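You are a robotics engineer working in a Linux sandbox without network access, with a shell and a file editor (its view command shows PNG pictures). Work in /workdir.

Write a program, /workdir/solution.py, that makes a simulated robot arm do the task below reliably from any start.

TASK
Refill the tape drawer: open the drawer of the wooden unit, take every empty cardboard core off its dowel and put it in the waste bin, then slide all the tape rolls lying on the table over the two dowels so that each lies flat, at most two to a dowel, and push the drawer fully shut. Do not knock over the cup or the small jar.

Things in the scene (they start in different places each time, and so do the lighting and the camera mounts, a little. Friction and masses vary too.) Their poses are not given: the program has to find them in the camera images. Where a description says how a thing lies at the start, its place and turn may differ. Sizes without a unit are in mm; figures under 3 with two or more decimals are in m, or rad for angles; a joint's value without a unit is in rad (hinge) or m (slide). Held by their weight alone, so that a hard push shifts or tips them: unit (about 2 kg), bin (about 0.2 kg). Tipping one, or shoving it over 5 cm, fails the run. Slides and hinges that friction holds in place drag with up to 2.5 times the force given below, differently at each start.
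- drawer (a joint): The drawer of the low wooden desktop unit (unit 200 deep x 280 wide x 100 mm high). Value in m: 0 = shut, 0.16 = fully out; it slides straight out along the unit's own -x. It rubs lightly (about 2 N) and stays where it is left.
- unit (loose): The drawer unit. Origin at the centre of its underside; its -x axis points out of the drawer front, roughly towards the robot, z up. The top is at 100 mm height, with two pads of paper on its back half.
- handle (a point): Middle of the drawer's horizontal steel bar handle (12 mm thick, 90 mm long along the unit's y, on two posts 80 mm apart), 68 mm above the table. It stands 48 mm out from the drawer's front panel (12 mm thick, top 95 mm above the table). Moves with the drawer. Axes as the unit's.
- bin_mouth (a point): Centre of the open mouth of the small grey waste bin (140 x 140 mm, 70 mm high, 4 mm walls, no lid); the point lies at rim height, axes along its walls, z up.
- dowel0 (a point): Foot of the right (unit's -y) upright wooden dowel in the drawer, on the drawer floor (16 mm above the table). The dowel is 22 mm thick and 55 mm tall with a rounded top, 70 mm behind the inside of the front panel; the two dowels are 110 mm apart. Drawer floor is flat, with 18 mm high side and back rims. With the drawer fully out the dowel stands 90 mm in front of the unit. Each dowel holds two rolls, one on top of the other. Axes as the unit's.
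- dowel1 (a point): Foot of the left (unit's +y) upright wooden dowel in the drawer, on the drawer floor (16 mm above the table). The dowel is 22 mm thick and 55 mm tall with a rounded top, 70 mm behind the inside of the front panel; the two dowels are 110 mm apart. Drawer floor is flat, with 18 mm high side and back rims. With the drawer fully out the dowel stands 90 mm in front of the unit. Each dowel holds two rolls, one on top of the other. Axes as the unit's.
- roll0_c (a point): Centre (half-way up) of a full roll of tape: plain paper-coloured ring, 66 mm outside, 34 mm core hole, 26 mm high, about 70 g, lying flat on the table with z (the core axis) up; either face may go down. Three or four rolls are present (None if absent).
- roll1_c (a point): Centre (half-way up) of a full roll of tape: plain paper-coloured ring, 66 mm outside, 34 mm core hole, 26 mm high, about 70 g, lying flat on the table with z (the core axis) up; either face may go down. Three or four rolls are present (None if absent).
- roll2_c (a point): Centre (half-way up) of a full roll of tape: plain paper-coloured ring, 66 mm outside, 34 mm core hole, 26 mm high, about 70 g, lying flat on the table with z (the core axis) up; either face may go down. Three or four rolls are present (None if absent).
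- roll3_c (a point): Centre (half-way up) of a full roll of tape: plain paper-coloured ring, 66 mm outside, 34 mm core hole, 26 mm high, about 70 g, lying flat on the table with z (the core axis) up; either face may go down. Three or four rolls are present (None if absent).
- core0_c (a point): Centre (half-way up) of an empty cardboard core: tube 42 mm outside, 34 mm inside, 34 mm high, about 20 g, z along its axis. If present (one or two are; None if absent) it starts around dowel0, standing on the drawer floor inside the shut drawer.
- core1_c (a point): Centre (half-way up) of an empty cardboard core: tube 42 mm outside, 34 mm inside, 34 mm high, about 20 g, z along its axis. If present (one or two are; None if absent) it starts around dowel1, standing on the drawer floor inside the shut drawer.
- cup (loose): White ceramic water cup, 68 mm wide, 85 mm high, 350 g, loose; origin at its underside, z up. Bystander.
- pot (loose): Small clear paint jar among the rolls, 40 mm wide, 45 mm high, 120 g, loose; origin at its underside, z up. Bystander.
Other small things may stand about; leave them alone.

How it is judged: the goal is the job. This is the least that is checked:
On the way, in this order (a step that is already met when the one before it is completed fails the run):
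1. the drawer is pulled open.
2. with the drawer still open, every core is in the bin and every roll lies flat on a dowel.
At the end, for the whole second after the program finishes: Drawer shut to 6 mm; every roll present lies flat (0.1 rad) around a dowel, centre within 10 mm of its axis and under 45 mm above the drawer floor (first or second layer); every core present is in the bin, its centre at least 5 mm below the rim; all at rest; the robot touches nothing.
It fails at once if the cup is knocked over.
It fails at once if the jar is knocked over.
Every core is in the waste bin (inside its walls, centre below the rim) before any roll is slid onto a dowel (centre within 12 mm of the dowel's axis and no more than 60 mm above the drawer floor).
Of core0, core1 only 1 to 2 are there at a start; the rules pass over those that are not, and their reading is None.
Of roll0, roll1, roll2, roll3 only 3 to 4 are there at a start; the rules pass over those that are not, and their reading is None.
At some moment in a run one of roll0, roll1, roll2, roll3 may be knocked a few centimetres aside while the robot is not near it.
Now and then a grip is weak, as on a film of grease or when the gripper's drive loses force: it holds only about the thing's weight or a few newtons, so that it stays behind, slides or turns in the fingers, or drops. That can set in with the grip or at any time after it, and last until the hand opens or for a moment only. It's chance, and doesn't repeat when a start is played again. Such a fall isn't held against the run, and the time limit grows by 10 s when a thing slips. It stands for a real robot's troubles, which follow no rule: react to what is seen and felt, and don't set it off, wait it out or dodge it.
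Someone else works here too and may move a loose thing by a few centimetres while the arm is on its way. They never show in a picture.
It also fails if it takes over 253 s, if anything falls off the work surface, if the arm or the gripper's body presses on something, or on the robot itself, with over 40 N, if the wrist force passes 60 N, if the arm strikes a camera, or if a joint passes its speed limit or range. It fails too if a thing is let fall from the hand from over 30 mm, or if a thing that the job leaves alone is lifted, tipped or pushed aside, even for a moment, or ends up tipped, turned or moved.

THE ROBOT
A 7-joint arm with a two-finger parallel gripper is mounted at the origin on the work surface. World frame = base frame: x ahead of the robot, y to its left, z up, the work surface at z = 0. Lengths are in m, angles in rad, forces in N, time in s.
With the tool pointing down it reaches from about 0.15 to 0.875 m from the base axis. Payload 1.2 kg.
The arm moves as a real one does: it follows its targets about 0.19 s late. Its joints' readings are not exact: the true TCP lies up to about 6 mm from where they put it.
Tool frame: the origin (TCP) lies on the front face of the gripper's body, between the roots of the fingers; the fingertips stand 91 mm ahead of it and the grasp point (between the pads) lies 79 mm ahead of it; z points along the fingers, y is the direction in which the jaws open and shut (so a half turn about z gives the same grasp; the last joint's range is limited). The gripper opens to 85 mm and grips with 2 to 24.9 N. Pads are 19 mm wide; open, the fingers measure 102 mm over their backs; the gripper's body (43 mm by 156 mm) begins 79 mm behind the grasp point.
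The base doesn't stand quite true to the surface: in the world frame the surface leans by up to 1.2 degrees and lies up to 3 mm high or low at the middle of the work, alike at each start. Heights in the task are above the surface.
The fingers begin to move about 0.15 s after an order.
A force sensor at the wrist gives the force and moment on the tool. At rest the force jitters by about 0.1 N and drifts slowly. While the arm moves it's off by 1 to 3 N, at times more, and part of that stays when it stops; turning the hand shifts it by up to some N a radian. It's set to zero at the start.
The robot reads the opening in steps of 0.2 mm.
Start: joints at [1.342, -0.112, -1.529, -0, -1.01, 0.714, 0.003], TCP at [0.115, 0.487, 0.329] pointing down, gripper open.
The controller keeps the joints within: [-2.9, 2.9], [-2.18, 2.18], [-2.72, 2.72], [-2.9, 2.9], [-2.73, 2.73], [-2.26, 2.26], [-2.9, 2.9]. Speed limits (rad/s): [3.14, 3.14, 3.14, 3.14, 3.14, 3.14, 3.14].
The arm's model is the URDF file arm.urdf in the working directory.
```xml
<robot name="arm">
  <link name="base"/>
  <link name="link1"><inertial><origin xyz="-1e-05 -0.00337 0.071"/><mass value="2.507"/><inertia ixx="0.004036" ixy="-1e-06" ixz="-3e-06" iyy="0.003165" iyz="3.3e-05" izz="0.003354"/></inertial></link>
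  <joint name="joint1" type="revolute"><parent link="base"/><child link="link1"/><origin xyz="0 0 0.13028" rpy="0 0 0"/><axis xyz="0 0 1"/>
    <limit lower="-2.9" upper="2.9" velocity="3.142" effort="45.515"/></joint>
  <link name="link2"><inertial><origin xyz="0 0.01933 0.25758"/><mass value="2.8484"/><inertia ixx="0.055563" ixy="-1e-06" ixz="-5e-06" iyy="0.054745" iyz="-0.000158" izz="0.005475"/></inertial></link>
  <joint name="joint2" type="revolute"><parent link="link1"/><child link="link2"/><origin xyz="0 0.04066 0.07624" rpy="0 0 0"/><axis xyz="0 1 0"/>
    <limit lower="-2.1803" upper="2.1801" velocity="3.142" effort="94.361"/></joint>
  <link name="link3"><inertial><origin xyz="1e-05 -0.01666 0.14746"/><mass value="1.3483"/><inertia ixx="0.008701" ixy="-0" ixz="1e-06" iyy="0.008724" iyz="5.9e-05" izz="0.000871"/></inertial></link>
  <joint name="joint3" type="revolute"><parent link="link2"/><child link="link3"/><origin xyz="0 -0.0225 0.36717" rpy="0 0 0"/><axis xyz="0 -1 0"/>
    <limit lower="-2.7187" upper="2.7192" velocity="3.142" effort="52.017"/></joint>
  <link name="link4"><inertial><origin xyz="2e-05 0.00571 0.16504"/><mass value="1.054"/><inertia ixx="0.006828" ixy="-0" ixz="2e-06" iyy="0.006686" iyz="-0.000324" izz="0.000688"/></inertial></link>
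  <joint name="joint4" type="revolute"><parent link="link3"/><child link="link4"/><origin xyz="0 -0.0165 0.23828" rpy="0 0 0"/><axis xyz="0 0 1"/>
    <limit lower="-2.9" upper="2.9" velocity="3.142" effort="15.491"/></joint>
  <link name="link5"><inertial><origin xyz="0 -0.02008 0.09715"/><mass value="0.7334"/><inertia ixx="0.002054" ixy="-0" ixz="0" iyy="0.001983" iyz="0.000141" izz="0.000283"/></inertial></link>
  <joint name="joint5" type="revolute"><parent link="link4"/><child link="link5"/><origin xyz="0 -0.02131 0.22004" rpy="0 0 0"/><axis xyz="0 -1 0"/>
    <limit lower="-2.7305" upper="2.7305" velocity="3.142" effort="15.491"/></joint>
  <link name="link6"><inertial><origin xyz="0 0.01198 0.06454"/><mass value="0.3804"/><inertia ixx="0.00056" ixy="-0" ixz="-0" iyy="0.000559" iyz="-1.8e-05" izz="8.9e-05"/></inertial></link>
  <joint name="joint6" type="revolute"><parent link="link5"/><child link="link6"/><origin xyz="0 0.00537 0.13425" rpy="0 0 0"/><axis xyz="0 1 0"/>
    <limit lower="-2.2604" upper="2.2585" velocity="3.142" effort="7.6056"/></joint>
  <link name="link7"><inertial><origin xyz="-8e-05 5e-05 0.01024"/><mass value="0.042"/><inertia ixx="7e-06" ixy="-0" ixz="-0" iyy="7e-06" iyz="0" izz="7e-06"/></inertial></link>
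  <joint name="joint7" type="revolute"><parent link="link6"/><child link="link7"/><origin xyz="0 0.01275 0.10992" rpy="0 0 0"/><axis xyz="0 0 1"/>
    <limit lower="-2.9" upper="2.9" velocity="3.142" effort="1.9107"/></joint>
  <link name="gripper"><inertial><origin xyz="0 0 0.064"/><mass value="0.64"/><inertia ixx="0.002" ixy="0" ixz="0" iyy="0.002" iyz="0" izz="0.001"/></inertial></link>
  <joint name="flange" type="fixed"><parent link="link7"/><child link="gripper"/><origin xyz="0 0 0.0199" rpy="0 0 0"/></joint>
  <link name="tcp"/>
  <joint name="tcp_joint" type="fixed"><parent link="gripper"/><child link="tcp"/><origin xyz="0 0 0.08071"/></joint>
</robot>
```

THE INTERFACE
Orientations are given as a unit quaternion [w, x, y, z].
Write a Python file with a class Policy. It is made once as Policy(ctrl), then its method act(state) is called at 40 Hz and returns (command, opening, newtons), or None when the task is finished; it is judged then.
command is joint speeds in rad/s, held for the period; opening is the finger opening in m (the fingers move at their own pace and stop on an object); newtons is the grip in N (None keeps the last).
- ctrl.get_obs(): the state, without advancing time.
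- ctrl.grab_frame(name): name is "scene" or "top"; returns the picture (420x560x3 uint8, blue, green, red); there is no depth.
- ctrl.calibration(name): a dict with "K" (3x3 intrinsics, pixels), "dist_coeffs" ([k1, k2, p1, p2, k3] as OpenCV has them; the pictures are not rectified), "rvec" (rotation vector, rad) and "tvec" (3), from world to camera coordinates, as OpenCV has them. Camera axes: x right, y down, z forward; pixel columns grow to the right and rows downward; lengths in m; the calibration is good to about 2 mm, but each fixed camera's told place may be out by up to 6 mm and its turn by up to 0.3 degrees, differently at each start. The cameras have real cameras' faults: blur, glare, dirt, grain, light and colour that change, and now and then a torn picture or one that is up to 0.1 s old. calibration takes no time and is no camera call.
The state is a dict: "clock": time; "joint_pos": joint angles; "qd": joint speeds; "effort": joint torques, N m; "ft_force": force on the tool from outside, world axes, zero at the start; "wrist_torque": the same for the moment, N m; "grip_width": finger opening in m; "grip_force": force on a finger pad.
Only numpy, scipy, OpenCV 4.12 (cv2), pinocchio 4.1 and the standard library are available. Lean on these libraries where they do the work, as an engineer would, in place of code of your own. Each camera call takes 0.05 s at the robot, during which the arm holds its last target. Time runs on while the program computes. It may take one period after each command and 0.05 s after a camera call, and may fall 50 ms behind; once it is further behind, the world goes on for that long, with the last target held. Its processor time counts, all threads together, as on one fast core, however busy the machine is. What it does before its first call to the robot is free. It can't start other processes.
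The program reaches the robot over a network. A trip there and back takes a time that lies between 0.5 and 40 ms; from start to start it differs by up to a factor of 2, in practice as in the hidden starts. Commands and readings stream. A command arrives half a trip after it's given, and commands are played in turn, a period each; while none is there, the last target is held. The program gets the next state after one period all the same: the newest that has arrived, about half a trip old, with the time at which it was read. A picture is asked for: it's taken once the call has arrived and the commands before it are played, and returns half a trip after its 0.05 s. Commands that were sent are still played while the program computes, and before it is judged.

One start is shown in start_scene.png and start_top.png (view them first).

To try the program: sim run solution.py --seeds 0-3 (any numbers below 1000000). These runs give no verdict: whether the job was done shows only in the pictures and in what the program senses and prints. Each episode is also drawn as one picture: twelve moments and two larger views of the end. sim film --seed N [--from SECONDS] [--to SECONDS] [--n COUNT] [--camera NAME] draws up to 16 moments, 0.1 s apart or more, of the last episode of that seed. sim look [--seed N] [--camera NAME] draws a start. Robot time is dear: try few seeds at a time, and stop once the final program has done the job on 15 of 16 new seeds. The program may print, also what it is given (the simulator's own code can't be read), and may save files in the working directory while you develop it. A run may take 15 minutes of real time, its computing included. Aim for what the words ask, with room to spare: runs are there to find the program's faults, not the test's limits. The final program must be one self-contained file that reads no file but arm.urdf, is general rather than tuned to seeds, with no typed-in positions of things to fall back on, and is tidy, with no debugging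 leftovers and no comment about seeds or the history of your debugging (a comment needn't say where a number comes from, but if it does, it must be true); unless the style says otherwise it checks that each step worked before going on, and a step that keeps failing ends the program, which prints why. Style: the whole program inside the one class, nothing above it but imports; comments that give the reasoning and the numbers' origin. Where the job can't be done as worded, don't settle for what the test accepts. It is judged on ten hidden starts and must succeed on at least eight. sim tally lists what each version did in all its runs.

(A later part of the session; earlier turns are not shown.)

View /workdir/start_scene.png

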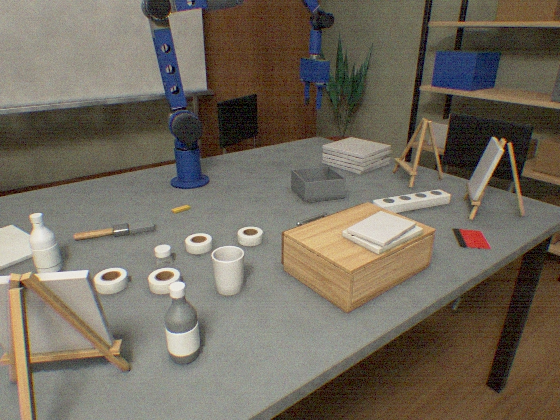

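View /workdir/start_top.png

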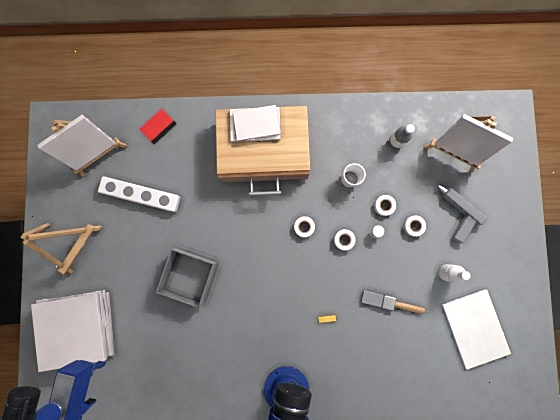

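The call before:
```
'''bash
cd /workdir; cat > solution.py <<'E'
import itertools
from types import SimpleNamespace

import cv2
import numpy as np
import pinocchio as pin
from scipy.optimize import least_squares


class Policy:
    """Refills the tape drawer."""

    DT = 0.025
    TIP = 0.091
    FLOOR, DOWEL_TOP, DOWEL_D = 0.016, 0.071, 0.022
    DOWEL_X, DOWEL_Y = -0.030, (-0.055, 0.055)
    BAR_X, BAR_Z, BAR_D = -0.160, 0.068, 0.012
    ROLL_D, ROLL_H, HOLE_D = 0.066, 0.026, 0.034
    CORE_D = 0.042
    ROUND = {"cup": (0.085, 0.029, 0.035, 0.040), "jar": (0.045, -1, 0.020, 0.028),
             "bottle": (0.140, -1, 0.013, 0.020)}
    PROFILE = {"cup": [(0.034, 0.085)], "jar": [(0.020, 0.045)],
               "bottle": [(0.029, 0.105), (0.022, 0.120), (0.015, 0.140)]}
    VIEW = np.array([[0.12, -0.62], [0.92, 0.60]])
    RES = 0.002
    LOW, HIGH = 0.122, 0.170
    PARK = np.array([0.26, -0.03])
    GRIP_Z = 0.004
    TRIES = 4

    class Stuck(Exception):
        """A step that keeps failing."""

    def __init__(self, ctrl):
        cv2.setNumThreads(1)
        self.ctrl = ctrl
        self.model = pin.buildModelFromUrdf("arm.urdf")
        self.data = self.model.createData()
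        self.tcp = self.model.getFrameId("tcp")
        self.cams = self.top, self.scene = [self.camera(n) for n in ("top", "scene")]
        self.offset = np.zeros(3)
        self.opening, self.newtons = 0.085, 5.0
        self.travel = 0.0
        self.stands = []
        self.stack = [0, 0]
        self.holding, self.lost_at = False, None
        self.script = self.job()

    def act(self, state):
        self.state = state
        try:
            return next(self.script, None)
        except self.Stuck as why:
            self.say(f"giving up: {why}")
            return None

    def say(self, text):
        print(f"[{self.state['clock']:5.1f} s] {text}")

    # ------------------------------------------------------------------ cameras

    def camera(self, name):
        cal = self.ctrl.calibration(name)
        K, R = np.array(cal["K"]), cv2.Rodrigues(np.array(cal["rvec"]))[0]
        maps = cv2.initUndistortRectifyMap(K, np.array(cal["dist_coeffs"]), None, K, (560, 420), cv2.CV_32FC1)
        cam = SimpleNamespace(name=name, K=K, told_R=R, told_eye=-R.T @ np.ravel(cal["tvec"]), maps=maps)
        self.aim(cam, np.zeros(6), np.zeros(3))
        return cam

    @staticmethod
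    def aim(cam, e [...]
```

View /workdir/pics/m0.png

View /workdir/pics/m1.png

```text
0 3.22 [ 0.781  0.07  -0.102] [0.362 0.45  0.295] -1.4 4 [('cup', 0.65), ('jar', 0.92), ('bottle', 0.88), ('bottle', 0.77)]
1 3.13 [0.748 0.171 0.092] [ 0.42   0.427 -0.294] -1.2 4 [('cup', 0.69), ('jar', 0.89), ('bottle', 0.88), ('bottle', 0.79)]
2 2.93 [ 0.654  0.09  -0.084] [0.376 0.442 0.345] -0.0 4 [('cup', 0.7), ('jar', 0.91), ('bottle', 0.89), ('bottle', 0.82)]
3 3.29 [0.73  0.031 0.02 ] [ 0.458  0.411 -0.179] -1.1 3 [('cup', 0.69), ('jar', 0.89), ('bottle', 0.9), ('bottle', 0.8)]
4 3.47 [ 0.732  0.152 -0.084] [0.42  0.385 0.393] -0.9 3 [('cup', 0.7), ('jar', 0.91), ('bottle', 0.86), ('bottle', 0.8)]
5 2.99 [ 0.763  0.226 -0.039] [ 0.325  0.359 -0.049] -1.1 3 [('cup', 0.6), ('jar', 0.89), ('bottle', 0.85), ('bottle', 0.76), ('bottle', 0.58)]
6 3.86 [ 0.777  0.132 -0.02 ] [ 0.317  0.369 -0.359] -0.9 3 [('cup', 0.74), ('jar', 0.92), ('bottle', 0.89), ('bottle', 0.78)]
7 3.50 [ 0.75   0.106 -0.054] [0.392 0.417 0.393] -0.8 4 [('cup', 0.62), ('jar', 0.89), ('bottle', 0.89), ('bottle', 0.77)]
8 3.81 [0.784 0.119 0.057] [ 0.39   0.399 -0.212] -0.9 3 [('cup', 0.7), ('jar', 0.86), ('bottle', 0.76), ('bottle', 0.72)]
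9 3.90 [0.756 0.177 0.056] [ 0.46   0.44  -0.147] -1.2 3 [('cup', 0.62), ('jar', 0.75), ('bottle', 0.73), ('bottle', 0.71)]
10 3.95 [ 0.745  0.121 -0.072] [ 0.406  0.303 -0.294] -0.2 3 [('cup', 0.72), ('jar', 0.92), ('bottle', 0.9), ('bottle', 0.77), ('bottle', 0.57)]
11 3.36 [ 0.643  0.098 -0.091] [0.291 0.307 0.131] -1.8 3 [('cup', 0.52), ('jar', 0.6), ('bottle', 0.57)]
12 3.76 [ 0.697  0.085 -0.067] [ 0.41   0.319 -0.016] -0.7 3 [('cup', 0.55), ('jar', 0.89), ('bottle', 0.79), ('bottle', 0.78)]
13 3.81 [ 0.759  0.193 -0.049] [0.301 0.341 0.048] -0.0 4 [('cup', 0.73), ('jar', 0.91), ('bottle', 0.88), ('bottle', 0.85)]
14 3.97 [0.778 0.162 0.077] [ 0.313  0.361 -0.228] -1.0 4 [('cup', 0.56), ('jar', 0.7), ('bottle', 0.8), ('bottle', 0.78)]
15 3.95 [ 0.716  0.119 -0.091] [ 0.396  0.359 -0.081] -0.9 3 [('cup', 0.67), ('jar', 0.91), ('bottle', 0.86), ('bottle', 0.84)]
16 3.97 [ 0.747  0.148 -0.028] [0.364 0.407 0.131] -0.6 3 [('cup', 0.68), ('jar', 0.91), ('bottle', 0.86), ('bottle', 0.8), ('bottle', 0.61)]
17 3.64 [ 0.719  0.036 -0.023] [0.37  0.349 0.067] -1.2 4 [('cup', 0.62), ('jar', 0.91), ('bottle', 0.89), ('bottle', 0.84), ('bottle', 0.57), ('bottle', 0.56)]
18 3.70 [ 0.696  0.11  -0.085] [0.458 0.377 0.196] -0.5 3 [('cup', 0.59), ('jar', 0.73), ('bottle', 0.74), ('bottle', 0.59)]
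19 4.05 [ 0.771  0.072 -0.085] [ 0.408  0.397 -0.033] -0.0 4 [('cup', 0.68), ('jar', 0.89), ('bottle', 0.87), ('bottle', 0.82)]
20 3.80 [0.654 0.152 0.005] [0.347 0.369 0.262] -0.4 4 [('cup', 0.66), ('jar', 0.91), ('bottle', 0.88), ('bottle', 0.81), ('bottle', 0.77)]
21 3.76 [ 0.757  0.064 -0.082] [ 0.335  0.379 -0.228] -0.8 4 [('cup', 0.73), ('jar', 0.87), ('bottle', 0.84), ('bottle', 0.8)]
22 3.69 [0.727 0.08  0.029] [ 0.305  0.319 -0.065] -0.6 4 [('cup', 0.62), ('jar', 0.87), ('bottle', 0.8), ('bottle', 0.76)]
23 3.94 [ 0.705  0.134 -0.08 ] [0.444 0.438 0.016] -0.5 3 [('cup', 0.59), ('jar', 0.92), ('bottle', 0.92), ('bottle', 0.84)]
```

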